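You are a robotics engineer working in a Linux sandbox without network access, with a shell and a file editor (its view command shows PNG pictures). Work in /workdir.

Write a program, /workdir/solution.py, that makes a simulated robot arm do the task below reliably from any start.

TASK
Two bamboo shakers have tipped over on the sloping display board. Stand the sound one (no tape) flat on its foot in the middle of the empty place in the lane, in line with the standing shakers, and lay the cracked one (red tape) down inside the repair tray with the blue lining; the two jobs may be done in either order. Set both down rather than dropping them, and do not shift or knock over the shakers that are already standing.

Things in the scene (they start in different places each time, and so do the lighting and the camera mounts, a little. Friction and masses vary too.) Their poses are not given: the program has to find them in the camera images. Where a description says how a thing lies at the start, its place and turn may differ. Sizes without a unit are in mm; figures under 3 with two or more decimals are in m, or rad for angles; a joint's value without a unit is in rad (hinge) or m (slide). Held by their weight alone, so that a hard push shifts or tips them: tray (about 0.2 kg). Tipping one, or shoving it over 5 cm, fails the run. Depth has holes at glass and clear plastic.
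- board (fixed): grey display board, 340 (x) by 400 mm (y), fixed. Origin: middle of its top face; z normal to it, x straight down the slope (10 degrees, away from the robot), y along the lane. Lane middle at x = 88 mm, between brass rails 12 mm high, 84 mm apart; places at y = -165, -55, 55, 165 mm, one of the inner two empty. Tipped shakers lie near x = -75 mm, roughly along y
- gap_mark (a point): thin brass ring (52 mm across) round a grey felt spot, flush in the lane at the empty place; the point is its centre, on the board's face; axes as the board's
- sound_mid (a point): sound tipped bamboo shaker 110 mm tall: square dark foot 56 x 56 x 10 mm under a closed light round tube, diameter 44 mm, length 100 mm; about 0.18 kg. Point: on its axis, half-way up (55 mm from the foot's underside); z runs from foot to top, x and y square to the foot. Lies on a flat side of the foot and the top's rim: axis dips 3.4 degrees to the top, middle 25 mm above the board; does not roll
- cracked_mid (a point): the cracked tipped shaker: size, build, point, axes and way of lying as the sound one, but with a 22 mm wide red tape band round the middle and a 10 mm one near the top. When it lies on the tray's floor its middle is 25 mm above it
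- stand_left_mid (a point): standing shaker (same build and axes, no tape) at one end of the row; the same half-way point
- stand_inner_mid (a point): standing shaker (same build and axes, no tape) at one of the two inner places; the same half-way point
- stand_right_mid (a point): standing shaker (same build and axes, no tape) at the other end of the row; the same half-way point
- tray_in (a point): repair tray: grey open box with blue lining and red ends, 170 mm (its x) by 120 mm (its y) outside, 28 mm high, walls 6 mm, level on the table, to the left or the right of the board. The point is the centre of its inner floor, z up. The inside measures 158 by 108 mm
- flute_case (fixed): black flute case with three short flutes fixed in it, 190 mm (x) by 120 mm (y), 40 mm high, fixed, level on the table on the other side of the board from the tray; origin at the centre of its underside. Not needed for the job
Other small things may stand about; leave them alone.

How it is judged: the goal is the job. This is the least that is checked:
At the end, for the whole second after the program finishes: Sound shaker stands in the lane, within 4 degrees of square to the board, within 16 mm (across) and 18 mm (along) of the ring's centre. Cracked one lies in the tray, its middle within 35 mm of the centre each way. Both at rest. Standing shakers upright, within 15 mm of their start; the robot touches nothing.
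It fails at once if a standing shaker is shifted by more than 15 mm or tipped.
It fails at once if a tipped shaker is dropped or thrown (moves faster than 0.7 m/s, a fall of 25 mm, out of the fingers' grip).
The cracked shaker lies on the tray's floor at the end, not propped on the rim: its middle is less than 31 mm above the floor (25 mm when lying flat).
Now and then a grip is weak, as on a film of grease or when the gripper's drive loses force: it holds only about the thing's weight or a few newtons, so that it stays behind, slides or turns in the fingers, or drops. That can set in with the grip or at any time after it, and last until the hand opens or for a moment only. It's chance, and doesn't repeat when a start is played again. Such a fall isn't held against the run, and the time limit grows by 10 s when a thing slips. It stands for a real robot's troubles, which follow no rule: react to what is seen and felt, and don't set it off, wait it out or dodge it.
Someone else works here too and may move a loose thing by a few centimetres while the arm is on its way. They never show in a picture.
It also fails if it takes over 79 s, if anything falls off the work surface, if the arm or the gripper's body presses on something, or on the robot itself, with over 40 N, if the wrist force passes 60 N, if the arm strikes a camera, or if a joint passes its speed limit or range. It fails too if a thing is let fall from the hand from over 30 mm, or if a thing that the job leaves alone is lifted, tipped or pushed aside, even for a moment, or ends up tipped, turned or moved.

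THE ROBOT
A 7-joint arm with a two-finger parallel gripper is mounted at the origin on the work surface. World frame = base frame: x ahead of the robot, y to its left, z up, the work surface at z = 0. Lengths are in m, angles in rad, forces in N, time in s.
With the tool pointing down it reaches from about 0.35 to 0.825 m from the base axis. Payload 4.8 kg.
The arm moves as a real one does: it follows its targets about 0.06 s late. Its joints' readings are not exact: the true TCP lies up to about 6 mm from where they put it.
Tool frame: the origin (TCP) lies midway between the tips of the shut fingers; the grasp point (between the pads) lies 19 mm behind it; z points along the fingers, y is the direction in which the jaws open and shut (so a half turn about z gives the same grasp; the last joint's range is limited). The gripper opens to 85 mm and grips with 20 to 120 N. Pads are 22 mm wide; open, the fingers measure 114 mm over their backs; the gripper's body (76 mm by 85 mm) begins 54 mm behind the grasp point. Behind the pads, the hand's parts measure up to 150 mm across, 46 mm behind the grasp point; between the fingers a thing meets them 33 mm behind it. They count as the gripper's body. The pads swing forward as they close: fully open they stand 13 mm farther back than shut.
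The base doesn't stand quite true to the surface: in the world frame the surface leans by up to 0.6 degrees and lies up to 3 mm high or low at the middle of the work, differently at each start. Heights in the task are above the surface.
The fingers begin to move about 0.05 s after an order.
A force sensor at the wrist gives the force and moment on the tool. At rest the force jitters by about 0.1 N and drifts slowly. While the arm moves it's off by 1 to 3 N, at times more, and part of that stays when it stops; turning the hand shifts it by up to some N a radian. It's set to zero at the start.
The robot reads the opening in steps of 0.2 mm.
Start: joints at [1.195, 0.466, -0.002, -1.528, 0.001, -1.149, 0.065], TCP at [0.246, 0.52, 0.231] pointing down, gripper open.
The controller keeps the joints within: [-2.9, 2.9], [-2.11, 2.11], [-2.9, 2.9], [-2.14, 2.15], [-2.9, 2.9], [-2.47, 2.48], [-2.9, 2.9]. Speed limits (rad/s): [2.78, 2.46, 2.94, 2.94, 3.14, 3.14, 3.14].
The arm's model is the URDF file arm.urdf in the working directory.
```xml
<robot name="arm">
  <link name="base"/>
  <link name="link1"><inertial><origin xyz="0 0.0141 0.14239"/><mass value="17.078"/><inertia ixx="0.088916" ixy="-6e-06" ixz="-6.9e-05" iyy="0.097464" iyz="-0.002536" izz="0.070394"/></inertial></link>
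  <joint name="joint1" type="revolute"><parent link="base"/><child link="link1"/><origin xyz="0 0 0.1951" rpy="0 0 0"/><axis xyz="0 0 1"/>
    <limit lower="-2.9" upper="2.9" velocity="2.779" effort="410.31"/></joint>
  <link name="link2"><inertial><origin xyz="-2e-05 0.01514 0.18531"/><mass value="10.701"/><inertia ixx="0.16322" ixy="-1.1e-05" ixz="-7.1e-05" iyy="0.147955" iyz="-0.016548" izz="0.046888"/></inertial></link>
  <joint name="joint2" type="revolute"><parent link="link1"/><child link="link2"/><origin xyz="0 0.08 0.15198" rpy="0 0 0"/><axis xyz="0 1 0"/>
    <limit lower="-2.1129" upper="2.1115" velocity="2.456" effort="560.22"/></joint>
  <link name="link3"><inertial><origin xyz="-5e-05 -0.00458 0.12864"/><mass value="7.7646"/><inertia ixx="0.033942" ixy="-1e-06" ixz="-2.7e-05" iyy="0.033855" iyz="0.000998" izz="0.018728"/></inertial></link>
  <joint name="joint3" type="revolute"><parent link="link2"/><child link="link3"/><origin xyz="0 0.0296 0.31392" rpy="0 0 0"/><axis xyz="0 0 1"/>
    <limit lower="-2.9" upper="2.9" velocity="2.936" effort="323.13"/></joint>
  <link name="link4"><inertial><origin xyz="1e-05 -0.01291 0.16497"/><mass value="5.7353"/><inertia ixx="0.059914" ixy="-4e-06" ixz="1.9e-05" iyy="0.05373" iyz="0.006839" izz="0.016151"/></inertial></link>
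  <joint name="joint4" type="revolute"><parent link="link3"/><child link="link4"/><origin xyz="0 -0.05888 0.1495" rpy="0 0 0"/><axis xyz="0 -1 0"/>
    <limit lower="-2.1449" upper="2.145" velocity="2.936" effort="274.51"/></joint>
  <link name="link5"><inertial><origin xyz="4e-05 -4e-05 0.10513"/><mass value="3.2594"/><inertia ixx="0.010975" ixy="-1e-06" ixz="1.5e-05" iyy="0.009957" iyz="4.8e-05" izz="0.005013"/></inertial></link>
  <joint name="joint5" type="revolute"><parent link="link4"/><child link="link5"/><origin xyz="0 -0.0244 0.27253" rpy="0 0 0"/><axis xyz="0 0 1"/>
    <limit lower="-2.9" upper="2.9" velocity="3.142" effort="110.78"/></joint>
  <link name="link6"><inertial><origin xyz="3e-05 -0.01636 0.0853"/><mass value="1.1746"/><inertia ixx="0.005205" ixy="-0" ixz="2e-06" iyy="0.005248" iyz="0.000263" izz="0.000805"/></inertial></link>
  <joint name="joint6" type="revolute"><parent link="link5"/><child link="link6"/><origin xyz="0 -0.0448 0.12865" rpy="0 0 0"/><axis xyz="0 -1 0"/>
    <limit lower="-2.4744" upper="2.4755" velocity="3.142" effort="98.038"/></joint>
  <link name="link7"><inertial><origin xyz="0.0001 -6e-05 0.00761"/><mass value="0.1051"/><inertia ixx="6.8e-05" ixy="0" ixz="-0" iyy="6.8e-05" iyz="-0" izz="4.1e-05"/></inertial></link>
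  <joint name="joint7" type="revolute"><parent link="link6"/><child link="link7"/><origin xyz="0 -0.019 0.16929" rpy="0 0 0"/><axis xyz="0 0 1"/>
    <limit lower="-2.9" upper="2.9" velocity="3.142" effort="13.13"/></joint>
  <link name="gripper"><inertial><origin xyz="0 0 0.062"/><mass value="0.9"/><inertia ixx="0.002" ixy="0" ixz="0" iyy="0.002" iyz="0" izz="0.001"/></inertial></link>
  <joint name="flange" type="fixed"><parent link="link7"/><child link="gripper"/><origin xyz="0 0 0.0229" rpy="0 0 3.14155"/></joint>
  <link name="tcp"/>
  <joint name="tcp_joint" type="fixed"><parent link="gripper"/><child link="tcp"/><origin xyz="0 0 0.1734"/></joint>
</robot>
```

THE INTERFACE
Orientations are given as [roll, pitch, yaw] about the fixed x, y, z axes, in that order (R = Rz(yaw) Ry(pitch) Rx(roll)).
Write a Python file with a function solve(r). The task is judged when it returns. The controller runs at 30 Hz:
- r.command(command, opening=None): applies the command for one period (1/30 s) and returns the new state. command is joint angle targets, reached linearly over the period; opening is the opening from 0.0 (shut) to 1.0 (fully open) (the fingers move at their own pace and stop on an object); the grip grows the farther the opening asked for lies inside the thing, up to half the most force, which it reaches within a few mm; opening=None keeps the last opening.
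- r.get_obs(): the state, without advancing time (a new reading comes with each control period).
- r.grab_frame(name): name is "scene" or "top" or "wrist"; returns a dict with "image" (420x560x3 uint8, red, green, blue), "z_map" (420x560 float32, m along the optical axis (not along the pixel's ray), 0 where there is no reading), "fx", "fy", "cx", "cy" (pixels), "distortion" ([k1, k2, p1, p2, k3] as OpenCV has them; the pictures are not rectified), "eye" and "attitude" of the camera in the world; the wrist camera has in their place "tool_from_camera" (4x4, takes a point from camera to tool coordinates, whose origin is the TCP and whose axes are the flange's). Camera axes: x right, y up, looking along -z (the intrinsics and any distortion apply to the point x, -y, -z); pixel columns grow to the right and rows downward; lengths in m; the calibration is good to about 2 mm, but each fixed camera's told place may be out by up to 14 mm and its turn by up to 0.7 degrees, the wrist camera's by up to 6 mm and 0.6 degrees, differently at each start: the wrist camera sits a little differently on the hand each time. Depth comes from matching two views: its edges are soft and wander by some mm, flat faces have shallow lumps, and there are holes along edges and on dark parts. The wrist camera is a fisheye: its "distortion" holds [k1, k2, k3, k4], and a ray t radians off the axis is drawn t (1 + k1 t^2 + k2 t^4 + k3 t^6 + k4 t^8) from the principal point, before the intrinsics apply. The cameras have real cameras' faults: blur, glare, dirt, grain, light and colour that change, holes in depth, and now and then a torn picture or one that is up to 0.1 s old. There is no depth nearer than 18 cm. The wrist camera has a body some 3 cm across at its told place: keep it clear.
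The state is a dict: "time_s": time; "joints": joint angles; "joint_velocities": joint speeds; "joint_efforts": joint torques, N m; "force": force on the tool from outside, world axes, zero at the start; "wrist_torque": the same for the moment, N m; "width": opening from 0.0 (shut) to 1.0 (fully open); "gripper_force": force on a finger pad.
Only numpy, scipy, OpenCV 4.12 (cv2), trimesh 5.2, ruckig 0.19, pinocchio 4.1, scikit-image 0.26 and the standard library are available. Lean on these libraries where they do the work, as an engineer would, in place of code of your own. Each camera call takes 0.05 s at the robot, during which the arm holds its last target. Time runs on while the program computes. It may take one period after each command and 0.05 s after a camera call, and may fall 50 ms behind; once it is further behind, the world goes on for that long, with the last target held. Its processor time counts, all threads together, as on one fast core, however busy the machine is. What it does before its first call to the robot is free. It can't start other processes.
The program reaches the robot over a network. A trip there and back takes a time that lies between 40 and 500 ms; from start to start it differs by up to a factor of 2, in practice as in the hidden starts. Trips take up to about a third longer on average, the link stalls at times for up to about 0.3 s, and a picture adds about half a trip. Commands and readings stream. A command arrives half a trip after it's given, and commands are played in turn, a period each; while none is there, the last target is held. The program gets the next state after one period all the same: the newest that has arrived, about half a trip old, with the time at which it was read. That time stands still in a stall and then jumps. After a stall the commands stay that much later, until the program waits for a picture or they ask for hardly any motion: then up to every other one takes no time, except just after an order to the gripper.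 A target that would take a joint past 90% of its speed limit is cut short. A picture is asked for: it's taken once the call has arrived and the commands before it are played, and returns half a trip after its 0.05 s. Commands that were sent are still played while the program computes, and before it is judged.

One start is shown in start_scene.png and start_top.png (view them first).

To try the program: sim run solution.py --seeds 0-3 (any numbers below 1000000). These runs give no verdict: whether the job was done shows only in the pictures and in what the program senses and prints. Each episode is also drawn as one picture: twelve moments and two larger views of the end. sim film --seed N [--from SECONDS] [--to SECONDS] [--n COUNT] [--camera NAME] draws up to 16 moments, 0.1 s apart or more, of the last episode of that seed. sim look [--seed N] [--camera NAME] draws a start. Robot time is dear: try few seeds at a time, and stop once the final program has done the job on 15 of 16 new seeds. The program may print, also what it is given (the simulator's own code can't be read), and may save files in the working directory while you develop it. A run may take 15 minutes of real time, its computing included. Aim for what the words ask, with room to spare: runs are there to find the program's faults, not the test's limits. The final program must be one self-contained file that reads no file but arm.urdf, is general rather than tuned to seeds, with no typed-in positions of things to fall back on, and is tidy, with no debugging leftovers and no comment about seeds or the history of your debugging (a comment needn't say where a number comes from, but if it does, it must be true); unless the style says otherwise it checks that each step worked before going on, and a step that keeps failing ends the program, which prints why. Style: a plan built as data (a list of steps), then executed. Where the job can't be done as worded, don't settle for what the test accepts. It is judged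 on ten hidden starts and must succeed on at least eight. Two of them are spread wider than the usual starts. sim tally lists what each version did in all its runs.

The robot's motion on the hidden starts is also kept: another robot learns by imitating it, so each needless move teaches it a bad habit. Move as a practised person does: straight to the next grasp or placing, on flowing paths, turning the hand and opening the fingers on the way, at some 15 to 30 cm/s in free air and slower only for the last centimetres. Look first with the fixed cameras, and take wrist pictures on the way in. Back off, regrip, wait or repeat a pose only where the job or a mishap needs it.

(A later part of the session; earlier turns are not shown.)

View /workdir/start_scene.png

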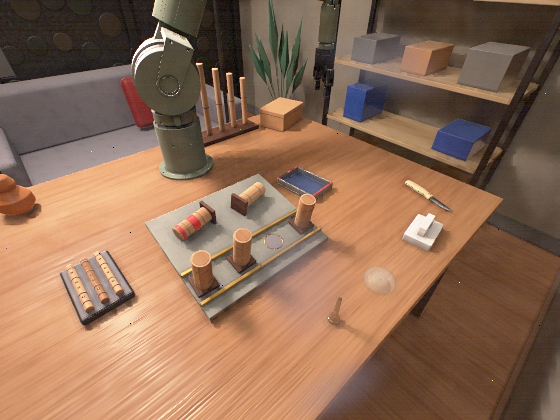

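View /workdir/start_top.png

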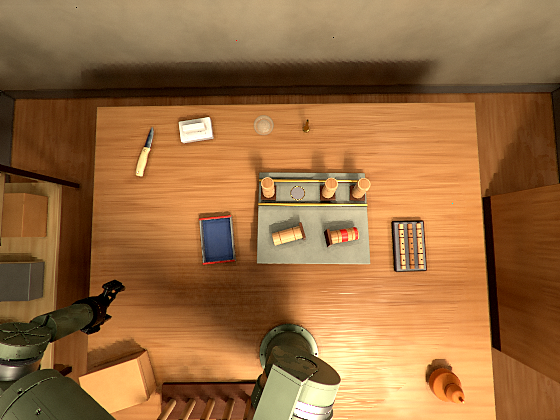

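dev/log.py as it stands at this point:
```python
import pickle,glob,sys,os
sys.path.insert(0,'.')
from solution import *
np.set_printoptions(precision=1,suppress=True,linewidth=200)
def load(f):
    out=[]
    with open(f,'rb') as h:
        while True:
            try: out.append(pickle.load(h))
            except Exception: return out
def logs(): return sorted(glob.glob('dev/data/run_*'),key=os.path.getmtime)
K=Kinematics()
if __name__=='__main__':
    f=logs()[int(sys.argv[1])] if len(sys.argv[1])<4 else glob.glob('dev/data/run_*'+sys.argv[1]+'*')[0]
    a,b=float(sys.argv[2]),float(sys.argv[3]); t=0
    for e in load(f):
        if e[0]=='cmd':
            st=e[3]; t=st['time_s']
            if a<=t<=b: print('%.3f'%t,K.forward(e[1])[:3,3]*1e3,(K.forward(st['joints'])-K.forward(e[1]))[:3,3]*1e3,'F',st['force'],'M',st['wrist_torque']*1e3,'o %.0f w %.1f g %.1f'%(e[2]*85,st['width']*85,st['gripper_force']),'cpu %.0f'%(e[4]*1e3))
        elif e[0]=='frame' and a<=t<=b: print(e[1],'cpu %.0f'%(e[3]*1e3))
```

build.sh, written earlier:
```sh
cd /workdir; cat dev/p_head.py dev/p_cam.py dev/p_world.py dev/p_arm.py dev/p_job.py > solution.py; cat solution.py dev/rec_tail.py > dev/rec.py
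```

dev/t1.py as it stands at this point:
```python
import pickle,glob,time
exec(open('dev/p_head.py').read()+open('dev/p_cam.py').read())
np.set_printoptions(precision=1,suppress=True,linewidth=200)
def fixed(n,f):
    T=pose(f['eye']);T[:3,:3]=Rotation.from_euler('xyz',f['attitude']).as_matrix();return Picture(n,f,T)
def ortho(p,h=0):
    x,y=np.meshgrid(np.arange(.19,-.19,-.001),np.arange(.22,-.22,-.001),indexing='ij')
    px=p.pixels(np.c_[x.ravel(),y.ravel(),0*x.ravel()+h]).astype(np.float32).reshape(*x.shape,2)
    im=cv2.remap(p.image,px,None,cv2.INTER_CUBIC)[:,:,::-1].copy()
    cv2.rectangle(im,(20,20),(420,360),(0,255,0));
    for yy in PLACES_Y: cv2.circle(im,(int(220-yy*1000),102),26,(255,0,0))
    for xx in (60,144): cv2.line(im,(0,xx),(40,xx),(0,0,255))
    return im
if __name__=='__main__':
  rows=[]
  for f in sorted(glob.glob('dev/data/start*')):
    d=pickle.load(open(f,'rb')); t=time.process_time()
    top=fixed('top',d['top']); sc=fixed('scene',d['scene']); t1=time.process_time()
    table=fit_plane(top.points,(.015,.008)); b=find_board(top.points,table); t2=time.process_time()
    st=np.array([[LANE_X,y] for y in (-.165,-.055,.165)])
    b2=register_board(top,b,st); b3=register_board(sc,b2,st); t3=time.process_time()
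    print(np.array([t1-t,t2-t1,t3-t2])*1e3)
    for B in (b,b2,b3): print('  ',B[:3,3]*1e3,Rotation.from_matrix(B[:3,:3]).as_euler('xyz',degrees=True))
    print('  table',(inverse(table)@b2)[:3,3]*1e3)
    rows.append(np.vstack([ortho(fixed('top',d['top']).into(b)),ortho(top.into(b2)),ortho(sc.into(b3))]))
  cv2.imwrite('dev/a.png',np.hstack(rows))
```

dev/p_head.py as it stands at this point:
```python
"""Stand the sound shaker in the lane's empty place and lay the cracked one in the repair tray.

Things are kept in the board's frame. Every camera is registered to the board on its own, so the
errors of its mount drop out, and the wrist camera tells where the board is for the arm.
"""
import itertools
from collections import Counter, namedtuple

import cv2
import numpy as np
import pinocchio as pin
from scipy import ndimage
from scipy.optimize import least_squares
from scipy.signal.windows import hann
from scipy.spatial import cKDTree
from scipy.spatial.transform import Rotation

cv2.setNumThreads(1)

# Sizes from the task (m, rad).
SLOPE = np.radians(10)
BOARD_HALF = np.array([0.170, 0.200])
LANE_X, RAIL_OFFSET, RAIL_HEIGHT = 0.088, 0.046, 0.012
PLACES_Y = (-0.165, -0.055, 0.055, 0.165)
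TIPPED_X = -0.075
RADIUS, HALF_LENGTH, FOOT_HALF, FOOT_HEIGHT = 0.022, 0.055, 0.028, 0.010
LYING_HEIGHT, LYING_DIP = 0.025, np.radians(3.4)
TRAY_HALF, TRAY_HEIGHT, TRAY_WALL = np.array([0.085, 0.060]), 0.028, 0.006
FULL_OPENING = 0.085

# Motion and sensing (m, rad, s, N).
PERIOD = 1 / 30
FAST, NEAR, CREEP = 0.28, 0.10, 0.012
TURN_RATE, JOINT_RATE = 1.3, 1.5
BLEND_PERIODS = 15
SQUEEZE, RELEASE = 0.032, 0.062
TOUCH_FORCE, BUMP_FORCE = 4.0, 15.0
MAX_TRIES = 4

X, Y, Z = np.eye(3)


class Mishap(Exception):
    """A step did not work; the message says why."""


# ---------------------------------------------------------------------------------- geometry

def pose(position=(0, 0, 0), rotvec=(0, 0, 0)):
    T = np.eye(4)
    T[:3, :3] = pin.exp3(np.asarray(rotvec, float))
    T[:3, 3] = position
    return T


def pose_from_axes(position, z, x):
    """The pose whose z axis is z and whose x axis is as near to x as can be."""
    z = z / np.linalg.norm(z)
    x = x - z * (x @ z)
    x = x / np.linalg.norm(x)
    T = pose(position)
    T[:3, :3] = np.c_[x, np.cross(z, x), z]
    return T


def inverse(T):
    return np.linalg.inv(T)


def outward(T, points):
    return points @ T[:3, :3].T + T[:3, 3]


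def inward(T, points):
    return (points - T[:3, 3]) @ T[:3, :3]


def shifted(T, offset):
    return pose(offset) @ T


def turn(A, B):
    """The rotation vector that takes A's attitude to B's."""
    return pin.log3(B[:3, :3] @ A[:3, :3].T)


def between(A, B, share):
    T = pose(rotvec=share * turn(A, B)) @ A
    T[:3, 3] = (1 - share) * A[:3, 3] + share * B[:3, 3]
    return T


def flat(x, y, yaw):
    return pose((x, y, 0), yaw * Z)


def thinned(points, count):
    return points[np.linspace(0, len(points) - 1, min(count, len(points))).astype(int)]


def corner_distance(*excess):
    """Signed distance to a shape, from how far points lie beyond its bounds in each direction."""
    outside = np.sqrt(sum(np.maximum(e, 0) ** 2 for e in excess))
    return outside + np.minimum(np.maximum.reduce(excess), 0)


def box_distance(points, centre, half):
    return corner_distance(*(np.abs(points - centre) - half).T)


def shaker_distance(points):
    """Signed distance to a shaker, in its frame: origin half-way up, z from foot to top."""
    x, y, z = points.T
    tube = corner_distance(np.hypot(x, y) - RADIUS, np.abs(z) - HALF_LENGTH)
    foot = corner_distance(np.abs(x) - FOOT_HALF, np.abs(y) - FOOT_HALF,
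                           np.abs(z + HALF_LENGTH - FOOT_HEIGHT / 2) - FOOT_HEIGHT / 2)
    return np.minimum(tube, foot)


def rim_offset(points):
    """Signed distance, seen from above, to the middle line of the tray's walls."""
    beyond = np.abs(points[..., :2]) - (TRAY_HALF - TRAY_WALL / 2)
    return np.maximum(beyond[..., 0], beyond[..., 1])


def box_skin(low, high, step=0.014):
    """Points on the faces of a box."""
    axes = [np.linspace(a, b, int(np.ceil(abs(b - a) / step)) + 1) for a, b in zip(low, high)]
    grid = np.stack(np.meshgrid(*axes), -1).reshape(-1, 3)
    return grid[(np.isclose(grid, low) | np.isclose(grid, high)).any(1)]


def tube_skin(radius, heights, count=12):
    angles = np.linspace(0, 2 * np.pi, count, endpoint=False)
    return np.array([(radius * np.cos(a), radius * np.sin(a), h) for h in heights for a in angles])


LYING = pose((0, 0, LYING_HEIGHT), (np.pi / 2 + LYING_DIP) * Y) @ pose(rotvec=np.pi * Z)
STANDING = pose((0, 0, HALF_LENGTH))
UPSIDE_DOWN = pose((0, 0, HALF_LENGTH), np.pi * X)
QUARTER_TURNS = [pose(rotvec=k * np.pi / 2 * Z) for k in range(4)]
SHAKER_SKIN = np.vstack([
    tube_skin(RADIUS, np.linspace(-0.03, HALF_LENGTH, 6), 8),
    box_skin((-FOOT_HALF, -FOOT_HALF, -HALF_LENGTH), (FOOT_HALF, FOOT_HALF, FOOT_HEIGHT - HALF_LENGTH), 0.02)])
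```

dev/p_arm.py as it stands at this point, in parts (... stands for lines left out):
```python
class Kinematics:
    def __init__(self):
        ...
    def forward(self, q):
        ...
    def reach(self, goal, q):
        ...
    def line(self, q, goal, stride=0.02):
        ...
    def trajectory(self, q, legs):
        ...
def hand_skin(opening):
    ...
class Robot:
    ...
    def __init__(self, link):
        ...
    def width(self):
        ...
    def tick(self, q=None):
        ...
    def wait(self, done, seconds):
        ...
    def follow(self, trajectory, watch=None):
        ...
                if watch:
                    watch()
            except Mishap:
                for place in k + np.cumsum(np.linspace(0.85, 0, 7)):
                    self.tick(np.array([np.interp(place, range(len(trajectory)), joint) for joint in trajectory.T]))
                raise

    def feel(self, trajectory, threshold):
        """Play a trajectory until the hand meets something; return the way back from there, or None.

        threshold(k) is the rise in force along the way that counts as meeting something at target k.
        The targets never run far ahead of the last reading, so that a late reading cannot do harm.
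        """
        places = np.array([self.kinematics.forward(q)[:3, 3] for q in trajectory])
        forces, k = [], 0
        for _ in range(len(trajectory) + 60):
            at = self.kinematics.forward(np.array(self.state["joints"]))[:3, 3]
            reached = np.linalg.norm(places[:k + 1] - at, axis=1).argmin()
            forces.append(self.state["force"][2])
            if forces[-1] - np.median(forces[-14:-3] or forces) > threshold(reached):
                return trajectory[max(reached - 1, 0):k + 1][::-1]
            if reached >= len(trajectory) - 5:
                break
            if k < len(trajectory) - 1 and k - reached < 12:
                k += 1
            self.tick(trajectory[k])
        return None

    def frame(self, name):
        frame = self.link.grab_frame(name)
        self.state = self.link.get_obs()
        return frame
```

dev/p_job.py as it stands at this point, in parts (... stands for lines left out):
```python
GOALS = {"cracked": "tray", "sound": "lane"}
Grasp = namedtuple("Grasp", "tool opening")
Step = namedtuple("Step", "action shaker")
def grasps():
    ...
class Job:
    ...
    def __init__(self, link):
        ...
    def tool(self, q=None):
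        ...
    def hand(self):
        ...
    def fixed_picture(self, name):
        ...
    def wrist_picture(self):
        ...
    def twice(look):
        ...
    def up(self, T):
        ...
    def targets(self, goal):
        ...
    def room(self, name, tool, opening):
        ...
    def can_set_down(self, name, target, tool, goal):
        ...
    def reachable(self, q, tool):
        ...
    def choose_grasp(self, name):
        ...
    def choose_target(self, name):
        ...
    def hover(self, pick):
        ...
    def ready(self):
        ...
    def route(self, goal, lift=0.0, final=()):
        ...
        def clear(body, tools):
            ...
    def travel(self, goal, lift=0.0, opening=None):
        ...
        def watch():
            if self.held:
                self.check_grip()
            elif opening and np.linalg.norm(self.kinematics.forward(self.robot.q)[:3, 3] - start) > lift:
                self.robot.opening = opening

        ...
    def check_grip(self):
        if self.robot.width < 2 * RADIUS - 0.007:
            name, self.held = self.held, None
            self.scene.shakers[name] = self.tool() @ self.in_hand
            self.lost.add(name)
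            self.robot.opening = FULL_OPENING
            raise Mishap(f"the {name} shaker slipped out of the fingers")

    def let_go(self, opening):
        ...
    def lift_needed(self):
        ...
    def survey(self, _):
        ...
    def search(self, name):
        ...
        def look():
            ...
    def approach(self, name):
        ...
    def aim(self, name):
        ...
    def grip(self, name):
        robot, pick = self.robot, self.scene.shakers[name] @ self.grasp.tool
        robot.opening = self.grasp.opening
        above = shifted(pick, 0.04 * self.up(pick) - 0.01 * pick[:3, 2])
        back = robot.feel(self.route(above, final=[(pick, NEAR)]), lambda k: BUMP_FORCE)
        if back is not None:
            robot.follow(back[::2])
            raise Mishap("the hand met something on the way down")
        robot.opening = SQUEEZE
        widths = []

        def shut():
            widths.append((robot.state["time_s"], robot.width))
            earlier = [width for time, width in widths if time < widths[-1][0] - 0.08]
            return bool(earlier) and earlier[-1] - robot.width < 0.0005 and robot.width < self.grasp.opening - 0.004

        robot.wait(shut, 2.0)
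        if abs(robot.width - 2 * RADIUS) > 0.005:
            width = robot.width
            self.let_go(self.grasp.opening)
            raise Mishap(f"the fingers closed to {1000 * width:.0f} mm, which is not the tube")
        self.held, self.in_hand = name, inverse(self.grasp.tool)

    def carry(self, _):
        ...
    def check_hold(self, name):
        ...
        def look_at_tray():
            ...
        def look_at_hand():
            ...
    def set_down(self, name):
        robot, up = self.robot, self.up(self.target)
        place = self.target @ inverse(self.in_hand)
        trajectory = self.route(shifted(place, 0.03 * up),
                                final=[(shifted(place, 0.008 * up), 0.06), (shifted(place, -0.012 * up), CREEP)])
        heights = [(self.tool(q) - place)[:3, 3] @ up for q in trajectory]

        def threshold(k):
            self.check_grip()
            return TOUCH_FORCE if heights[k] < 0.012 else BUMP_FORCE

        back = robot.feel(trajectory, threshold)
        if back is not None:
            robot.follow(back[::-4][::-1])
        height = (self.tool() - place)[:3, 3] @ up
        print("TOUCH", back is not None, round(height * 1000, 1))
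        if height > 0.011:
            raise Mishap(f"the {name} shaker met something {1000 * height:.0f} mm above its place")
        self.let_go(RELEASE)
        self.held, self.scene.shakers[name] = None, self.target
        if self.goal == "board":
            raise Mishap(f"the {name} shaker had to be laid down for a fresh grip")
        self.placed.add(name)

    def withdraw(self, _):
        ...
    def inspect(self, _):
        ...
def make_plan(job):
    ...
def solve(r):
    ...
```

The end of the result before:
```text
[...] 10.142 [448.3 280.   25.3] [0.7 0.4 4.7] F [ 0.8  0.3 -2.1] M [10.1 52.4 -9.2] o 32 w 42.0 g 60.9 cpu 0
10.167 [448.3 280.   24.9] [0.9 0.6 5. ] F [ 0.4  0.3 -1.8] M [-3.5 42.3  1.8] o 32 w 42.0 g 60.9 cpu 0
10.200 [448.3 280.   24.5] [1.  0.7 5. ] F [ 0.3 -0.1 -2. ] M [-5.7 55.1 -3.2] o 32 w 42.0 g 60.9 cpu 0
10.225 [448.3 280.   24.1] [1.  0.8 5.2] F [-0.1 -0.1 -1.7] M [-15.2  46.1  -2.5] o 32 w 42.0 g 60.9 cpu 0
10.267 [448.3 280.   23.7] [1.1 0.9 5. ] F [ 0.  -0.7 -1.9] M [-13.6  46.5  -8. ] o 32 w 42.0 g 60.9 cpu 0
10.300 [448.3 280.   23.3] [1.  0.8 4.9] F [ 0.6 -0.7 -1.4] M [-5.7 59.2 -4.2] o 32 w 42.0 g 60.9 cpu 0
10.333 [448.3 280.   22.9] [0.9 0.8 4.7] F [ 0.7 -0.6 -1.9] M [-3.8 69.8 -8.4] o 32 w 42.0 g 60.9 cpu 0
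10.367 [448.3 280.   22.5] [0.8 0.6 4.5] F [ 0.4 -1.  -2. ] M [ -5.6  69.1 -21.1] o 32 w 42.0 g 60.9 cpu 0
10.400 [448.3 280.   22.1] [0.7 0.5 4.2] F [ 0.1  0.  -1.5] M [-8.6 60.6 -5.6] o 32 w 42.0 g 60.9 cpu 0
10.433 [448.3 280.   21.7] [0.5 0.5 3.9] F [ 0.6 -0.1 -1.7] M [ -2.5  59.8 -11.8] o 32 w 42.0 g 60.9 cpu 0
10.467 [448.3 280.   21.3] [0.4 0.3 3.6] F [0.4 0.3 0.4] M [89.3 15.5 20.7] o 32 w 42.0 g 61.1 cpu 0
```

```bash
cd /workdir; cat solution.py > dev/exp.py; cat >> dev/exp.py <<'E'

def solve(r):
    job=Job(r); job.survey(None); rb=job.robot
    for n in ('cracked','sound'):
        for a in (job.approach,job.aim,job.grip,job.carry,job.check_hold): a(n)
        up=job.up(job.target); place=job.target@inverse(job.in_hand)
        rb.follow(job.route(shifted(place,.03*up),final=[(shifted(place,.012*up),.06)]))
        if n=='cracked':
          for o in np.arange(36,44.1,.5):
            rb.opening=o/1000
            for _ in range(10): rb.tick()
            print('ask %.1f w %.1f g %.1f'%(o,rb.width*1e3,rb.state['gripper_force']))
            if rb.state['gripper_force']<16: break
        for _ in range(1): rb.tick()
        if n=='cracked': light=rb.opening
        rb.opening=light
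        for _ in range(10): rb.tick()
        print('t',rb.state['time_s'],'place z',(job.scene.board@place)[2,3])
        tr=job.kinematics.trajectory(rb.q,[(job.scene.board@shifted(place,-.004*up),.01)])
        rb.follow(tr)
        for _ in range(10): rb.tick()
        job.let_go(RELEASE); job.held=None; job.scene.shakers[n]=job.target; job.placed.add(n)
    job.withdraw(None); job.inspect(None)
E
cat dev/rec_tail.py >> dev/exp.py; sim run dev/exp.py --seeds 0
```

```text
seed 0: stopped at 15.54 s: the force at the wrist passed 60 N (15.54 s, 0.09 s of it while the program computed)
  peaks (forces smoothed over 0.04 s; joint_speed as a share of its limit): {'wrist_N': 60.45, 'joint_speed': 0.47}
  printed:
    log dev/data/run_24685_5253.pkl
    keeping the board's last pose: too few of the standing shakers are in the picture
    HELD cracked [-1.1  6.9  4.3] 0.8
    ask 36.0 w 42.0 g 60.9
    ask 36.5 w 42.0 g 60.9
    ask 37.0 w 42.0 g 60.9
    ask 37.5 w 42.0 g 60.9
    ask 38.0 w 42.0 g 60.9
    ask 38.5 w 43.0 g 20.2
    ask 39.0 w 41.8 g 61.5
    ask 39.5 w 41.8 g 61.5
    ask 40.0 w 41.8 g 61.5
    ask 40.5 w 43.5 g 5.7
    t 13.7333 place z 0.020940064469320334
seed 0 drawn, picture: /workdir/pics/film_7_0.png
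1 run
```

```bash
cd /workdir; python dev/log.py -1 11.6 16 | cut -c1-150
```

```text
11.633 [448.5 280.   32.9] [0.2 0.1 0.4] F [ 0.3 -0.3 -1.7] M [ 6.  61.6 -4.6] o 38 w 42.0 g 60.9 cpu 0
11.667 [448.5 280.   32.9] [0.2 0.1 0.4] F [ 0.3 -0.3 -1.8] M [ -0.1  61.5 -11.8] o 38 w 42.0 g 60.9 cpu 0
11.700 [448.5 280.   32.9] [0.2 0.1 0.4] F [ 0.3 -0.2 -1.9] M [  0.1  54.3 -13.3] o 38 w 42.0 g 60.9 cpu 0
11.733 [448.5 280.   32.9] [0.2 0.1 0.4] F [ 0.4 -0.2 -1.8] M [ 1.3 58.1  3.5] o 38 w 42.0 g 60.9 cpu 0
11.775 [448.5 280.   32.9] [0.2 0.1 0.4] F [ 0.4 -0.2 -1.7] M [11.  47.9 -5.6] o 38 w 42.0 g 60.9 cpu 0
11.800 [448.5 280.   32.9] [0.2 0.2 0.4] F [ 0.4 -0.2 -1.8] M [ 7.1 74.  -8.6] o 38 w 42.0 g 60.9 cpu 0
11.833 [448.5 280.   32.9] [0.2 0.1 0.4] F [ 0.3 -0.2 -1.9] M [ 3.8 51.3 -7.9] o 38 w 42.0 g 60.9 cpu 0
11.858 [448.5 280.   32.9] [0.2 0.1 0.4] F [ 0.4 -0.2 -1.7] M [-11.4  49.8   1.1] o 38 w 42.0 g 60.9 cpu 0
11.900 [448.5 280.   32.9] [0.2 0.1 0.4] F [ 0.5 -0.3 -1.6] M [-3.4 46.7 -4.8] o 38 w 42.8 g 29.4 cpu 0
11.933 [448.5 280.   32.9] [0.2 0.1 0.4] F [ 0.5 -0.3 -1.5] M [-6.5 41.4 -2.8] o 38 w 43.0 g 22.2 cpu 0
11.967 [448.5 280.   32.9] [0.2 0.1 0.4] F [ 0.1 -0.8 -1.1] M [-66.9  84.  -44.3] o 38 w 43.0 g 20.7 cpu 0
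12.000 [448.5 280.   32.9] [0.2 0.2 0.4] F [ 0.3 -0.2 -1.5] M [ -4.9  49.4 -17.9] o 38 w 43.0 g 20.2 cpu 0
12.033 [448.5 280.   32.9] [0.2 0.1 0.4] F [ 0.3 -0.3 -1.4] M [-16.7  49.4  -8.1] o 38 w 43.0 g 20.2 cpu 0
12.067 [448.5 280.   32.9] [0.2 0.1 0.4] F [ 0.4 -0.4 -1.4] M [-25.8  51.8  -5.2] o 39 w 43.0 g 20.2 cpu 0
12.092 [448.5 280.   32.9] [0.2 0.1 0.4] F [ 0.4 -0.2 -1.4] M [-11.8  42.1 -15.2] o 39 w 43.0 g 20.2 cpu 0
12.133 [448.5 280.   32.9] [0.2 0.1 0.4] F [ 0.3 -0.3 -1.4] M [-4.  43.1 -2.6] o 39 w 43.0 g 20.2 cpu 0
12.167 [448.5 280.   32.9] [0.2 0.1 0.4] F [ 0.3 -0.3 -1.4] M [ -3.5  52.9 -11.2] o 39 w 43.0 g 20.2 cpu 0
12.192 [448.5 280.   32.9] [0.2 0.1 0.4] F [ 0.3 -0.3 -1.4] M [ -2.   48.5 -16.8] o 39 w 43.0 g 20.2 cpu 0
12.233 [448.5 280.   32.9] [0.2 0.1 0.4] F [ 0.4 -0.2 -1.4] M [-10.4  48.4  -4.9] o 39 w 43.0 g 20.2 cpu 0
12.267 [448.5 280.   32.9] [0.2 0.1 0.4] F [ 0.6 -0.4 -0.3] M [-48.  -87.4 -20.5] o 39 w 41.8 g 63.2 cpu 0
12.300 [448.5 280.   32.9] [0.2 0.1 0.4] F [ 0.6 -0.3 -0.3] M [ -42.5 -100.8   -9.3] o 39 w 41.8 g 61.5 cpu 0
12.333 [448.5 280.   32.9] [0.2 0.1 0.4] F [ 0.7 -0.3 -0.1] M [-40.  -93.3 -21.3] o 39 w 41.8 g 61.5 cpu 0
12.375 [448.5 280.   32.9] [0.2 0.2 0.4] F [ 0.6 -0.3 -0.3] M [-37.4 -94.3  -2.1] o 39 w 41.8 g 61.5 cpu 0
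12.408 [448.5 280.   32.9] [0.3 0.2 0.4] F [ 0.5 -0.3 -0.3] M [-46.  -89.4   3.4] o 40 w 41.8 g 61.5 cpu 0
12.433 [448.5 280.   32.9] [0.2 0.1 0.4] F [ 0.6 -0.3 -0.2] M [ -61.7 -103.3  -11.2] o 40 w 41.8 g 61.5 cpu 0
12.467 [448.5 280.   32.9] [0.2 0.1 0.4] F [ 0.6 -0.3 -0.2] M [ -40.6 -114.5   -4. ] o 40 w 41.8 g 61.5 cpu 0
12.500 [448.5 280.   32.9] [0.2 0.1 0.4] F [ 0.7 -0.3 -0.1] M [-39.4 -90.9 -16. ] o 40 w 41.8 g 61.5 cpu 0
12.533 [448.5 280.   32.9] [0.2 0.1 0.4] F [ 0.6 -0.3 -0.2] M [-44.9 -96.6 -13.2] o 40 w 41.8 g 61.5 cpu 0
12.567 [448.5 280.   32.9] [0.2 0.1 0.4] F [ 0.6 -0.3 -0.3] M [ -47.2 -100.4   -5.2] o 40 w 41.8 g 61.5 cpu 0
12.600 [448.5 280.   32.9] [0.2 0.1 0.4] F [ 0.7 -0.3 -0.2] M [-43.4 -98.9  -5.9] o 40 w 41.8 g 61.5 cpu 0
12.642 [448.5 280.   32.9] [0.2 0.2 0.4] F [ 0.7 -0.3 -0.1] M [ -50.3 -105.1   -3. ] o 40 w 41.8 g 61.5 cpu 0
12.667 [448.5 280.   32.9] [0.2 0.2 0.4] F [ 0.6 -0.4 -0.2] M [-39.3 -97.  -24. ] o 40 w 41.8 g 61.5 cpu 0
12.708 [448.5 280.   32.9] [0.2 0.1 0.4] F [ 0.7 -0.3 -0.2] M [-43.  -99.6 -12.3] o 40 w 41.8 g 61.5 cpu 0
12.725 [448.5 280.   32.9] [0.2 0.1 0.4] F [ 0.6 -0.2 -0.2] M [ -44.2 -105.6   -4.1] o 40 w 41.8 g 61.5 cpu 0
12.767 [448.5 280.   32.9] [0.2 0.1 0.4] F [ 0.7 -0.4 -0.2] M [-41.4 -95.8  -8.6] o 40 w 41.8 g 61.5 cpu 0
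12.800 [448.5 280.   32.9] [0.2 0.1 0.4] F [ 0.6 -0.3 -0.1] M [ -38.8 -103.7    1.7] o 40 w 41.8 g 61.5 cpu 0
12.842 [448.5 280.   32.9] [0.2 0.1 0.4] F [ 0.7 -0.3 -0.1] M [ -43.  -103.5  -26.6] o 40 w 41.8 g 61.5 cpu 0
12.867 [448.5 280.   32.9] [0.2 0.1 0.4] F [ 0.6 -0.3 -0.2] M [ -38.7 -115.5   -5.5] o 40 w 41.8 g 61.5 cpu 0
12.908 [448.5 280.   32.9] [0.2 0.2 0.4] F [ 0.6 -0.4 -0.2] M [ -40.9 -106.4  -20.3] o 40 w 41.8 g 61.5 cpu 0
12.933 [448.5 280.   32.9] [0.2 0.1 0.4] F [ 0.6 -0.3 -0.2] M [ -42.5 -103.9   -9.8] o 40 w 41.8 g 61.5 cpu 0
12.967 [448.5 280.   32.9] [0.2 0.1 0.4] F [ 0.7 -0.4 -0.1] M [-45.5 -99.6  -4.5] o 40 w 41.8 g 61.5 cpu 0
13.000 [448.5 280.   32.9] [0.2 0.1 0.4] F [ 0.7 -0.3 -0.2] M [-40.2 -88.8   0.7] o 40 w 41.8 g 61.5 cpu 0
13.033 [448.5 280.   32.9] [0.2 0.1 0.4] F [ 0.7 -0.3 -0.2] M [ -38.8 -126.6  -16.7] o 40 w 41.8 g 61.5 cpu 0
13.075 [448.5 280.   32.9] [0.2 0.1 0.4] F [ 0.7 -0.3 -0.3] M [ -41.3 -102.6   -9. ] o 40 w 41.8 g 61.5 cpu 0
13.100 [448.5 280.   32.9] [0.2 0.1 0.4] F [ 0.7 -0.3 -0.3] M [ -43.5 -103.2    4.5] o 40 w 41.8 g 61.5 cpu 0
13.133 [448.5 280.   32.9] [0.2 0.1 0.4] F [ 0.4 -0.1 -1.6] M [ 1.9 28.2 -1.7] o 40 w 41.8 g 61.4 cpu 0
13.167 [448.5 280.   32.9] [0.2 0.1 0.4] F [ 0.4 -0.2 -1.5] M [-5.  41.3  7.4] o 40 w 41.8 g 61.3 cpu 0
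13.200 [448.5 280.   32.9] [0.2 0.1 0.4] F [ 0.3 -0.2 -1.8] M [11.8 68.1  2.2] o 40 w 42.0 g 50.6 cpu 0
13.233 [448.5 280.   32.9] [0.2 0.2 0.4] F [ 0.5 -0.2 -1.4] M [14.1 36.2 -8.9] o 40 w 43.2 g 15.0 cpu 0
13.267 [448.5 280.   32.9] [0.2 0.1 0.4] F [ 0.3 -0.2 -0.8] M [-18.4  49.8  -4.3] o 40 w 43.5 g 7.9 cpu 0
13.300 [448.5 280.   32.9] [0.2 0.1 0.4] F [ 0.1 -0.4  0.2] M [-11.3  53.1  -6.3] o 40 w 43.5 g 5.7 cpu 0
13.325 [448.5 280.   32.9] [0.2 0.1 0.4] F [ 0.4 -0.5  0.4] M [-20.2  11.2  -6. ] o 40 w 43.5 g 5.7 cpu 0
13.358 [448.5 280.   32.9] [0.2 0.1 0.4] F [ 0.3 -0.3  0.3] M [-25.8  19.4 -10.9] o 40 w 43.5 g 5.7 cpu 0
13.408 [448.5 280.   32.9] [0.2 0.1 0.4] F [ 0.3 -0.4  0.3] M [-26.6   7.7 -10.1] o 40 w 43.5 g 5.6 cpu 0
13.433 [448.5 280.   32.9] [0.2 0.1 0.4] F [ 0.2 -0.3  0.4] M [-15.6   2.7   6.2] o 40 w 43.5 g 5.6 cpu 0
13.467 [448.5 280.   32.9] [0.2 0.2 0.4] F [ 0.3 -0.3  0.3] M [-16.   20.6  -9.3] o 40 w 43.5 g 5.6 cpu 0
13.508 [448.5 280.   32.9] [0.2 0.1 0.4] F [ 0.3 -0.3  0.3] M [-30.4   7.7  -9. ] o 40 w 43.5 g 5.6 cpu 0
13.525 [448.5 280.   32.9] [0.2 0.1 0.4] F [ 0.3 -0.4  0.3] M [-19.7   4.7   1.2] o 40 w 43.5 g 5.6 cpu 0
13.575 [448.5 280.   32.9] [0.2 0.1 0.4] F [ 0.3 -0.4  0.2] M [-33.2   7.4   2.3] o 40 w 43.5 g 5.6 cpu 0
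13.600 [448.5 280.   32.9] [0.2 0.1 0.4] F [ 0.3 -0.4  0.4] M [-17.3   6.9  -7.9] o 40 w 43.5 g 5.6 cpu 0
13.633 [448.5 280.   32.9] [0.2 0.1 0.4] F [ 0.3 -0.3  0.3] M [-21.1   0.1   2.4] o 40 w 43.5 g 5.6 cpu 0
13.667 [448.5 280.   32.9] [0.2 0.1 0.4] F [ 0.4 -0.3  0.3] M [-29.7  10.8  -4. ] o 40 w 43.5 g 5.6 cpu 0
13.700 [448.5 280.   32.9] [0.2 0.1 0.4] F [ 0.4 -0.4  0.3] M [-12.9   0.4   2.1] o 40 w 43.5 g 5.6 cpu 0
13.733 [448.5 280.   32.9] [0.2 0.1 0.4] F [ 0.4 -0.3  0.4] M [-10.1   8.1  -0.6] o 40 w 43.5 g 5.6 cpu 0
13.767 [448.5 280.   32.9] [0.2 0.1 0.4] F [ 0.3 -0.3  0.4] M [-14.2   8.3 -11. ] o 40 w 43.5 g 5.6 cpu 0
13.800 [448.5 280.   32.9] [0.2 0.1 0.4] F [ 0.3 -0.4  0.3] M [-13.4   8.4  -2.2] o 40 w 43.5 g 5.6 cpu 0
13.833 [448.5 280.   32.9] [0.2 0.1 0.4] F [ 0.3 -0.4  0.3] M [ -8.5 -13.1  -2.2] o 40 w 43.5 g 5.6 cpu 0
13.858 [448.5 280.   32.9] [0.2 0.1 0.4] F [ 0.3 -0.4  0.3] M [-12.8   6.1 -11.5] o 40 w 43.5 g 5.6 cpu 0
13.900 [448.5 280.   32.8] [0.2 0.1 0.5] F [ 0.3 -0.4  0.4] M [-25.4   4.7  -3.3] o 40 w 43.5 g 5.6 cpu 0
13.933 [448.5 280.   32.7] [0.2 0.1 0.7] F [ 0.3 -0.3  0.4] M [ -9.2  17.1 -18.9] o 40 w 43.5 g 5.6 cpu 0
13.967 [448.5 280.   32.5] [0.2 0.1 0.8] F [ 0.3 -0.4  0.3] M [-37.7  12.4 -13.4] o 40 w 43.5 g 5.6 cpu 0
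14.000 [448.5 280.   32.4] [0.2 0.1 1. ] F [ 0.4 -0.3  0.3] M [-24.   10.6  -7.3] o 40 w 43.5 g 5.6 cpu 0
14.033 [448.5 280.   32.1] [0.2 0.1 1.2] F [ 0.3 -0.3  0.4] M [-20.4   4.3   1. ] o 40 w 43.5 g 5.6 cpu 0
14.058 [448.5 280.1  31.9] [0.2 0.1 1.5] F [ 0.3 -0.3  0.3] M [-19.1  22.8 -14.2] o 40 w 43.5 g 5.6 cpu 0
14.100 [448.5 280.1  31.6] [0.2 0.1 1.8] F [ 0.3 -0.3  0.4] M [-17.    5.8  -3.2] o 40 w 43.5 g 5.6 cpu 0
14.133 [448.5 280.1  31.3] [0.2 0.1 2.1] F [ 0.4 -0.3  0.3] M [-10.7   0.  -12.1] o 40 w 43.5 g 5.6 cpu 0
14.158 [448.5 280.1  30.9] [0.2 0.1 2.4] F [ 0.4 -0.4  0.3] M [-24.3   7.9  -3.8] o 40 w 43.5 g 5.6 cpu 0
14.200 [448.5 280.1  30.6] [0.3 0.3 2.7] F [-0.3 -0.6  0. ] M [-72.6 117.3  -9.6] o 40 w 43.5 g 5.6 cpu 0
14.233 [448.5 280.1  30.3] [0.6 0.5 3.1] F [-0.4 -0.5 -0.2] M [-58.6 103.9  -9.9] o 40 w 43.5 g 5.6 cpu 0
14.267 [448.5 280.1  29.9] [0.8 0.7 3.4] F [-0.1 -1.2 -0.1] M [-91.9  70.6 -19. ] o 40 w 43.5 g 5.6 cpu 0
14.300 [448.5 280.1  29.6] [0.9 0.9 3.7] F [ 0.  -0.6  0.2] M [-97.8  71.5  -2.4] o 40 w 43.5 g 5.6 cpu 0
14.333 [448.5 280.1  29.3] [0.9 1.2 4.1] F [ 0.  -0.8  0.4] M [-115.2   72.4   -7.4] o 40 w 43.5 g 5.6 cpu 0
14.367 [448.5 280.1  28.9] [1.1 1.5 4.4] F [-0.1 -0.8  0.2] M [-103.5   71.5   -7. ] o 40 w 43.5 g 5.6 cpu 0
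14.400 [448.5 280.1  28.6] [1.3 1.7 4.7] F [ 0.3 -0.9  0.2] M [-36.8  94.5 -16.6] o 40 w 43.5 g 5.6 cpu 0
14.433 [448.5 280.1  28.3] [1.4 1.7 5. ] F [ 0.3 -0.3  0.2] M [ 21.3  44.8 -20.3] o 40 w 43.5 g 5.6 cpu 0
14.467 [448.5 280.1  27.9] [1.4 1.6 5.1] F [ 0.6 -0.   0.9] M [86.1  5.1 -5.6] o 40 w 43.5 g 5.6 cpu 0
14.500 [448.5 280.1  27.6] [1.3 1.4 5. ] F [0.6 0.4 0.9] M [87.   4.6  1.3] o 40 w 43.5 g 5.6 cpu 0
14.533 [448.5 280.1  27.3] [1.2 1.1 4.9] F [0.6 0.2 0.9] M [72.5  5.8  0.7] o 40 w 43.5 g 5.6 cpu 0
14.575 [448.5 280.1  26.9] [1.  0.8 4.4] F [ 0.3 -0.3  0.6] M [73.3 14.1 -2. ] o 40 w 43.5 g 5.6 cpu 0
14.600 [448.5 280.1  26.6] [0.9 0.6 4.2] F [0.4 0.1 0.3] M [77.9 15.  -1.5] o 40 w 43.5 g 5.6 cpu 0
14.633 [448.5 280.1  26.3] [0.8 0.4 3.8] F [ 0.5 -0.3  0.1] M [85.5 13.3  3.1] o 40 w 43.5 g 5.6 cpu 0
14.667 [448.5 280.   25.9] [0.6 0.2 3.4] F [0.5 0.1 0.4] M [96.1  6.5  2.6] o 40 w 43.5 g 5.6 cpu 0
14.700 [448.5 280.   25.6] [0.5 0.1 2.9] F [ 0.5  0.3 -0.1] M [80.5 14.5 12.9] o 40 w 43.5 g 5.6 cpu 0
14.733 [448.5 280.   25.3] [ 0.3 -0.1  2.6] F [ 0.2 -0.1  0.5] M [81.3 10.6  6.3] o 40 w 43.5 g 5.6 cpu 0
14.767 [448.5 280.   24.9] [ 0.2 -0.2  2.2] F [0.5 0.4 1. ] M [ 99.6  12.6 -16.1] o 40 w 43.5 g 5.6 cpu 0
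14.800 [448.5 280.   24.6] [ 0.  -0.3  2. ] F [0.5 0.  0.7] M [60.7  5.3 11.2] o 40 w 43.5 g 5.6 cpu 0
14.833 [448.5 280.   24.3] [-0.  -0.4  1.8] F [0.1 0.1 0.2] M [73.4  9.5  2.7] o 40 w 43.5 g 5.6 cpu 0
14.867 [448.5 280.   23.9] [-0.1 -0.4  1.7] F [ 0.3 -0.7 -0.1] M [-7.6  7.3 -8.5] o 40 w 43.5 g 5.6 cpu 0
14.892 [448.5 280.   23.6] [-0.3 -0.3  1.7] F [ 0.4 -1.4  0.2] M [-102.9    9.    -4.6] o 40 w 43.5 g 5.6 cpu 0
14.933 [448.5 280.   23.3] [-0.3 -0.2  1.6] F [ 0.3 -1.   0.2] M [-90.7  31.3  -9.8] o 40 w 43.5 g 5.6 cpu 0
14.958 [448.5 280.   22.9] [-0.3 -0.2  1.8] F [ 0.1 -0.9  0.5] M [-95.2  47.9 -14.3] o 40 w 43.5 g 5.6 cpu 0
15.008 [448.5 280.   22.6] [-0.1 -0.1  1.8] F [-0.  -1.1  0.3] M [-91.   46.4 -18.1] o 40 w 43.5 g 5.6 cpu 0
15.033 [448.4 280.   22.3] [-0.1 -0.1  2. ] F [ 0.2 -1.   0.4] M [-96.2  38.4 -10.9] o 40 w 43.5 g 5.6 cpu 0
15.067 [448.4 280.   21.9] [-0.  -0.   2.1] F [ 0.  -0.8  0.8] M [-96.8  35.3 -15.2] o 40 w 43.5 g 5.6 cpu 0
15.100 [448.4 280.   21.6] [0.1 0.  2.2] F [ 0.  -0.6  0.9] M [-106.7   40.7  -25.9] o 40 w 43.5 g 5.6 cpu 0
15.133 [448.4 280.   21.3] [0.1 0.  2.3] F [-0.5 -0.8  0.5] M [-108.7   56.5  -14.6] o 40 w 43.5 g 5.6 cpu 0
15.167 [448.4 280.   20.9] [0.1 0.1 2.3] F [-0.3 -0.7  0.5] M [-108.9   54.9  -10.7] o 40 w 43.5 g 5.6 cpu 0
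15.200 [448.4 280.   20.6] [0.1 0.1 2.3] F [ 0.2 -1.2  0.7] M [-105.4   31.2  -10.6] o 40 w 43.5 g 5.6 cpu 0
15.242 [448.4 280.   20.3] [0.1 0.1 2.2] F [ 0.5 -0.8  0.4] M [-120.2   40.1  -14.2] o 40 w 43.5 g 5.6 cpu 0
15.258 [448.4 280.   19.9] [0.1 0.1 2.4] F [ 0.2 -1.1  0.4] M [-112.7   33.9  -25.1] o 40 w 43.5 g 5.6 cpu 0
15.300 [448.4 280.   19.6] [0.1 0.1 2.3] F [ 0.2 -1.1  0.4] M [-109.9   11.1  -24.7] o 40 w 43.5 g 5.6 cpu 0
15.342 [448.4 280.   19.3] [0.1 0.1 2.2] F [-8.2 -2.3 33.3] M [-415.7 1244.6  -42.7] o 40 w 42.3 g 56.7 cpu 0
15.367 [448.4 280.   18.9] [0.1 0.1 2.4] F [-7.8  0.3 52. ] M [ 144.1 1014.9   24.9] o 40 w 42.3 g 56.9 cpu 0
15.400 [448.4 280.   18.6] [0.1 0.1 2.7] F [-11.3   3.4  58.3] M [ 746.1 1549.2  -12.4] o 40 w 42.3 g 57.4 cpu 0
15.442 [448.4 280.   18.3] [0.3 0.1 3. ] F [-13.2  -0.3  58.4] M [   7.9 1945.4  -12.7] o 40 w 42.3 g 57.7 cpu 0
15.467 [448.4 280.   18. ] [0.3 0.1 3.3] F [-13.8  -2.   58.2] M [-353.5 2026.3  -34.4] o 40 w 42.3 g 57.7 cpu 0
```

```bash
cd /workdir; cat solution.py > dev/exp.py; cat >> dev/exp.py <<'E'

def solve(r):
    job=Job(r); job.survey(None); rb=job.robot; n='cracked'
    job.approach(n); job.aim(n)
    pick=job.scene.shakers[n]@job.grasp.tool
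    rb.follow(job.route(shifted(pick,.04*Z),final=[(pick,NEAR)]))
    rb.opening=.046
    for _ in range(25): rb.tick()
    for o in list(np.arange(44,35.9,-1))+list(np.arange(37,44.1,.5)):
        rb.opening=o/1000; g=[]
        for _ in range(12): rb.tick(); g.append(rb.state['gripper_force'])
        print('ask %.1f w %.1f'%(o,rb.width*1e3),np.round(g[4::2],1),rb.state['force'].round(1))
E
cat dev/rec_tail.py >> dev/exp.py; sim run dev/exp.py --seeds 0-1
```

```text
seed 0: ran (17.06 s, 0.09 s of it while the program computed)
  peaks (forces smoothed over 0.04 s; joint_speed as a share of its limit): {'wrist_N': 27.95, 'joint_speed': 0.3}
  printed:
    log dev/data/run_24739_5861.pkl
    ask 44.0 w 43.9 [0.  0.4 0.4 0.4] [0.6 0.1 0.4]
    ask 43.0 w 43.2 [ 0.4 12.9 13.7 13.7] [1.2 2.2 6.5]
    ask 42.0 w 42.8 [13.7 33.5 34.  34. ] [ 1.3  2.2 15.8]
    ask 41.0 w 42.0 [34.  55.1 55.5 55.5] [ 1.6  2.4 26.8]
    ask 40.0 w 42.0 [55.5 56.9 56.9 56.9] [ 1.5  2.4 27.5]
    ask 39.0 w 42.0 [56.9 56.9 56.9 56.9] [ 1.6  2.4 27.4]
    ask 38.0 w 42.0 [56.9 56.9 56.9 56.9] [ 1.7  2.4 27.6]
    ask 37.0 w 42.0 [56.9 56.9 56.9 56.9] [ 1.5  2.4 27.7]
    ask 36.0 w 42.0 [56.9 56.9 56.9 56.9] [ 1.6  2.4 27.6]
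    ask 37.0 w 42.0 [56.9 56.9 56.9 56.9] [ 1.5  2.4 27.6]
    ask 37.5 w 42.0 [56.9 56.9 56.9 56.9] [ 1.6  2.4 27.7]
    ask 38.0 w 42.0 [56.9 56.9 56.9 56.9] [ 1.5  2.3 27.7]
    ask 38.5 w 42.0 [56.9 56.9 56.9 56.9] [ 1.5  2.4 27.7]
    ask 39.0 w 42.0 [56.9 56.9 56.9 56.9] [ 1.5  2.3 27.6]
    ask 39.5 w 42.0 [56.9 56.9 56.9 56.9] [ 1.6  2.4 27.7]
    ask 40.0 w 42.0 [56.9 56.9 56.9 56.9] [ 1.6  2.4 27.7]
    ask 40.5 w 42.0 [56.9 56.9 56.9 56.9] [ 1.5  2.4 27.7]
    ask 41.0 w 42.0 [56.9 56.9 56.9 56.9] [ 1.6  2.4 27.7]
    ask 41.5 w 42.0 [56.9 56.9 56.9 56.9] [ 1.5  2.4 27.7]
    ask 42.0 w 42.3 [56.9 55.  53.2 53.2] [ 1.5  2.3 25.9]
    ask 42.5 w 42.8 [53.2 45.2 36.4 36.3] [ 1.4  2.1 17.1]
    ask 43.0 w 43.0 [36.3 28.9 20.5 20.5] [1.3 1.9 9.5]
    ask 43.5 w 43.5 [20.5 10.4  6.4  6.3] [0.7 0.8 3.5]
    ask 44.0 w 43.9 [6.3 1.8 0.  0.1] [ 0.1 -0.2  0.2]
seed 1: ran (16.73 s, 0.09 s of it while the program computed)
  peaks (forces smoothed over 0.04 s; joint_speed as a share of its limit): {'wrist_N': 37.88, 'joint_speed': 0.25}
  printed:
    log dev/data/run_24739_5860.pkl
    ask 44.0 w 43.9 [0.  0.  0.4 0.3] [1.1 0.4 0.5]
    ask 43.0 w 43.2 [ 9.9 14.1 14.1 14.1] [ 2.2 -0.2 15.5]
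    ask 42.0 w 42.8 [25.6 34.3 34.3 34.3] [ 3.6  5.1 25.4]
    ask 41.0 w 42.3 [52.5 55.6 55.6 55.6] [ 3.2  5.8 37.3]
    ask 40.0 w 42.3 [55.6 55.6 55.6 55.6] [ 3.2  5.8 37.3]
    ask 39.0 w 42.3 [55.6 55.6 55.6 55.6] [ 3.1  5.7 37.5]
    ask 38.0 w 42.3 [55.6 55.6 55.6 55.6] [ 3.2  5.7 37.5]
    ask 37.0 w 42.3 [55.6 55.6 55.6 55.6] [ 3.1  5.8 37.4]
    ask 36.0 w 42.3 [55.6 55.6 55.6 55.6] [ 3.1  5.8 37.5]
    ask 37.0 w 42.3 [55.6 55.6 55.6 55.6] [ 3.2  5.7 37.4]
    ask 37.5 w 42.3 [55.6 55.6 55.6 55.6] [ 3.1  5.8 37.5]
    ask 38.0 w 42.3 [55.6 55.6 55.6 55.6] [ 3.   5.8 37.5]
    ask 38.5 w 42.3 [55.6 55.6 55.6 55.6] [ 3.1  5.7 37.5]
    ask 39.0 w 42.3 [55.6 55.6 55.6 55.6] [ 3.3  5.7 37.5]
    ask 39.5 w 42.3 [55.6 55.6 55.6 55.6] [ 3.2  5.7 37.5]
    ask 40.0 w 42.3 [55.6 55.6 55.6 55.6] [ 3.3  5.7 37.4]
    ask 40.5 w 42.3 [55.6 55.6 55.6 55.6] [ 3.2  5.7 37.5]
    ask 41.0 w 42.3 [55.6 55.6 55.6 55.6] [ 3.2  5.8 37.5]
    ask 41.5 w 42.3 [55.6 55.6 55.6 55.6] [ 3.3  5.7 37.5]
    ask 42.0 w 42.3 [54.9 54.5 54.5 54.5] [ 3.2  5.7 37.1]
    ask 42.5 w 42.8 [46.4 37.5 37.5 37.5] [ 3.5  5.  27.3]
    ask 43.0 w 43.0 [29.9 21.5 21.5 21.5] [ 3.7  4.3 18.5]
    ask 43.5 w 43.5 [11.3  7.3  7.3  7.3] [ 3.5  2.  10.3]
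    ask 44.0 w 43.9 [2.7 0.  0.2 0.3] [ 0.8 -0.   0.3]
seed 0 drawn, picture: /workdir/pics/film_9_0.png
seed 1 drawn, picture: /workdir/pics/film_9_1.png
2 run
```

```bash
cd /workdir; python - <<'E'
s=open('dev/p_head.py').read()
s=s.replace('''SQUEEZE, RELEASE = 0.032, 0.062
TOUCH_FORCE, BUMP_FORCE = 4.0, 15.0''','''TOUCH_FORCE, BUMP_FORCE = 3.5, 10.0
# Openings to ask for. The arm is stiff, so the grip is light whenever the shaker may touch a surface:
# it then gives way between the pads and the force stays small.
TAKE, SQUEEZE, EASE, RELEASE = 0.0429, 0.034, 0.0433, 0.062''')
open('dev/p_head.py','w').write(s)
s=open('dev/p_arm.py').read()
a=s.index('    def feel('); b=s.index('    def frame(')
s=s[:a]+'''    def feel(self, trajectory, threshold):
        """Play a trajectory until the hand meets something; return the target it had reached, or None.

        threshold(sent, reached) is the rise in upward force that counts as meeting something.
        The targets never run far ahead of the last reading, so that a late reading does no harm.
        """
        places = np.array([self.kinematics.forward(q)[:3, 3] for q in trajectory])
        forces, sent, last = [], 0, len(trajectory) - 1
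        for _ in range(last + 60):
            at = self.kinematics.forward(np.array(self.state["joints"]))[:3, 3]
            reached = np.linalg.norm(places[:sent + 1] - at, axis=1).argmin()
            forces.append(self.state["force"][2])
            if forces[-1] - np.median(forces[-16:-4] or forces) > threshold(sent, reached):
                return reached
            if sent == last and np.linalg.norm(places[last] - at) < 0.008:
                break
            if sent < last and sent - reached < 16:
                sent += 1
            self.tick(trajectory[sent])
        return None

'''+s[b:]
open('dev/p_arm.py','w').write(s)
s=open('dev/p_job.py').read()
s=s.replace('''        back = robot.feel(self.route(above, final=[(pick, NEAR)]), lambda k: BUMP_FORCE)
        if back is not None:
            robot.follow(back[::2])
            raise Mishap("the hand met something on the way down")
        robot.opening = SQUEEZE
''','''        trajectory = self.route(above, final=[(pick, NEAR)])
        met = robot.feel(trajectory, lambda sent, reached: BUMP_FORCE)
        if met is not None:
            robot.follow(np.linspace(robot.q, trajectory[met], 4))
            raise Mishap("the hand met something on the way down")
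        robot.opening = TAKE
''')
s=s.replace('''        if abs(robot.width - 2 * RADIUS) > 0.005:
            width = robot.width
            self.let_go(self.grasp.opening)
            raise Mishap(f"the fingers closed to {1000 * width:.0f} mm, which is not the tube")''','''        width, force = robot.width, robot.state["gripper_force"]
        if width > 2 * RADIUS + 0.004 or force < 3:
            self.let_go(self.grasp.opening)
            raise Mishap(f"no hold on the tube: the fingers closed to {1000 * width:.0f} mm with {force:.0f} N")''')
s=s.replace('''            if self.held:
                self.check_grip()
            elif opening and np.linalg.norm(self.kinematics.forward(self.robot.q)[:3, 3] - start) > lift:
''','''            way = np.linalg.norm(self.kinematics.forward(self.robot.q)[:3, 3] - start)
            if self.held:
                self.check_grip()
                if way > 0.001:
                    self.robot.opening = SQUEEZE
            elif opening and way > lift:
''')
s=s.replace('''        if self.robot.width < 2 * RADIUS - 0.007:
''','''        state = self.robot.state
        if self.robot.width < 2 * RADIUS - 0.005:
''').replace("        state = self.robot.state\n","")
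a=s.index('        def threshold(k):'); b=s.index('        if height > 0.011')
s=s[:a]+'''        def threshold(sent, reached):
            self.check_grip()
            if heights[sent] < 0.035:
                robot.opening = EASE
            return TOUCH_FORCE if heights[reached] < 0.009 else BUMP_FORCE

        met = robot.feel(trajectory, threshold)
        height = heights[-1 if met is None else met]
        print("TOUCH", met is not None, round(height * 1000, 1))
'''+s[b:]
s=s.replace("(shifted(place, 0.008 * up), 0.06)","(shifted(place, 0.006 * up), 0.06)")
open('dev/p_job.py','w').write(s)
E
sh dev/build.sh;  sim run dev/rec.py --seeds 0,4
```

```text
seed 0: ran (22.65 s, 0.09 s of it while the program computed)
  peaks (forces smoothed over 0.04 s; joint_speed as a share of its limit): {'wrist_N': 25.92, 'joint_speed': 0.47}
  printed:
    log dev/data/run_24788_7089.pkl
      0.0 s  survey 
      0.7 s  approach cracked
      3.8 s  aim cracked
      4.1 s  grip cracked
      5.8 s  carry cracked
      8.5 s  check_hold cracked
    keeping the board's last pose: too few of the standing shakers are in the picture
    HELD cracked [-2.7  6.1  2.8] -1.6
      9.0 s  set_down cracked
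    TOUCH True 3.2
     10.6 s  approach sound
     12.9 s  aim sound
     13.2 s  grip sound
     15.0 s  carry sound
     16.9 s  check_hold sound
    HELD sound [ 3.2 -0.8  1.2] -2.0
     17.3 s  set_down sound
    TOUCH True -6.4
     19.7 s  withdraw 
     20.8 s  inspect 
    END cracked [-0.0003 -0.0055  0.025 ] [-0.97  0.04 -0.23]
    END sound [0.0022 0.0054 0.055 ] [0. 0. 1.]
    done: the sound shaker stands in the lane and the cracked one lies in the tray
seed 4: ran (19.7 s, 0.08 s of it while the program computed)
  peaks (forces smoothed over 0.04 s; joint_speed as a share of its limit): {'wrist_N': 30.07, 'joint_speed': 0.47}
  printed:
    log dev/data/run_24788_7090.pkl
      0.0 s  survey 
      0.6 s  approach cracked
      3.1 s  aim cracked
    keeping the board's last pose: too few of the standing shakers are in the picture
      3.3 s  grip cracked
      5.2 s  carry cracked
      7.1 s  check_hold cracked
    keeping the board's last pose: too few of the standing shakers are in the picture
    HELD cracked [ -8.9 -10.3  -7. ] -2.2
    the cracked shaker has moved in the fingers: 15 mm, 2 degrees
      7.6 s  set_down cracked
    TOUCH True 2.9
      9.1 s  approach sound
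     11.1 s  aim sound
     11.3 s  grip sound
     13.1 s  carry sound
     15.0 s  check_hold sound
    HELD sound [-6.8 -0.  -3.6] 1.0
     15.2 s  set_down sound
    TOUCH True -0.8
     17.1 s  withdraw 
     18.0 s  inspect 
    END cracked [-0.0015 -0.0045  0.025 ] [-0.94 -0.26 -0.23]
    END sound [ 0.003  -0.0053  0.055 ] [0. 0. 1.]
    done: the sound shaker stands in the lane and the cracked one lies in the tray
seed 0 drawn, picture: /workdir/pics/film_11_0.png
seed 4 drawn, picture: /workdir/pics/film_11_4.png
2 run
```

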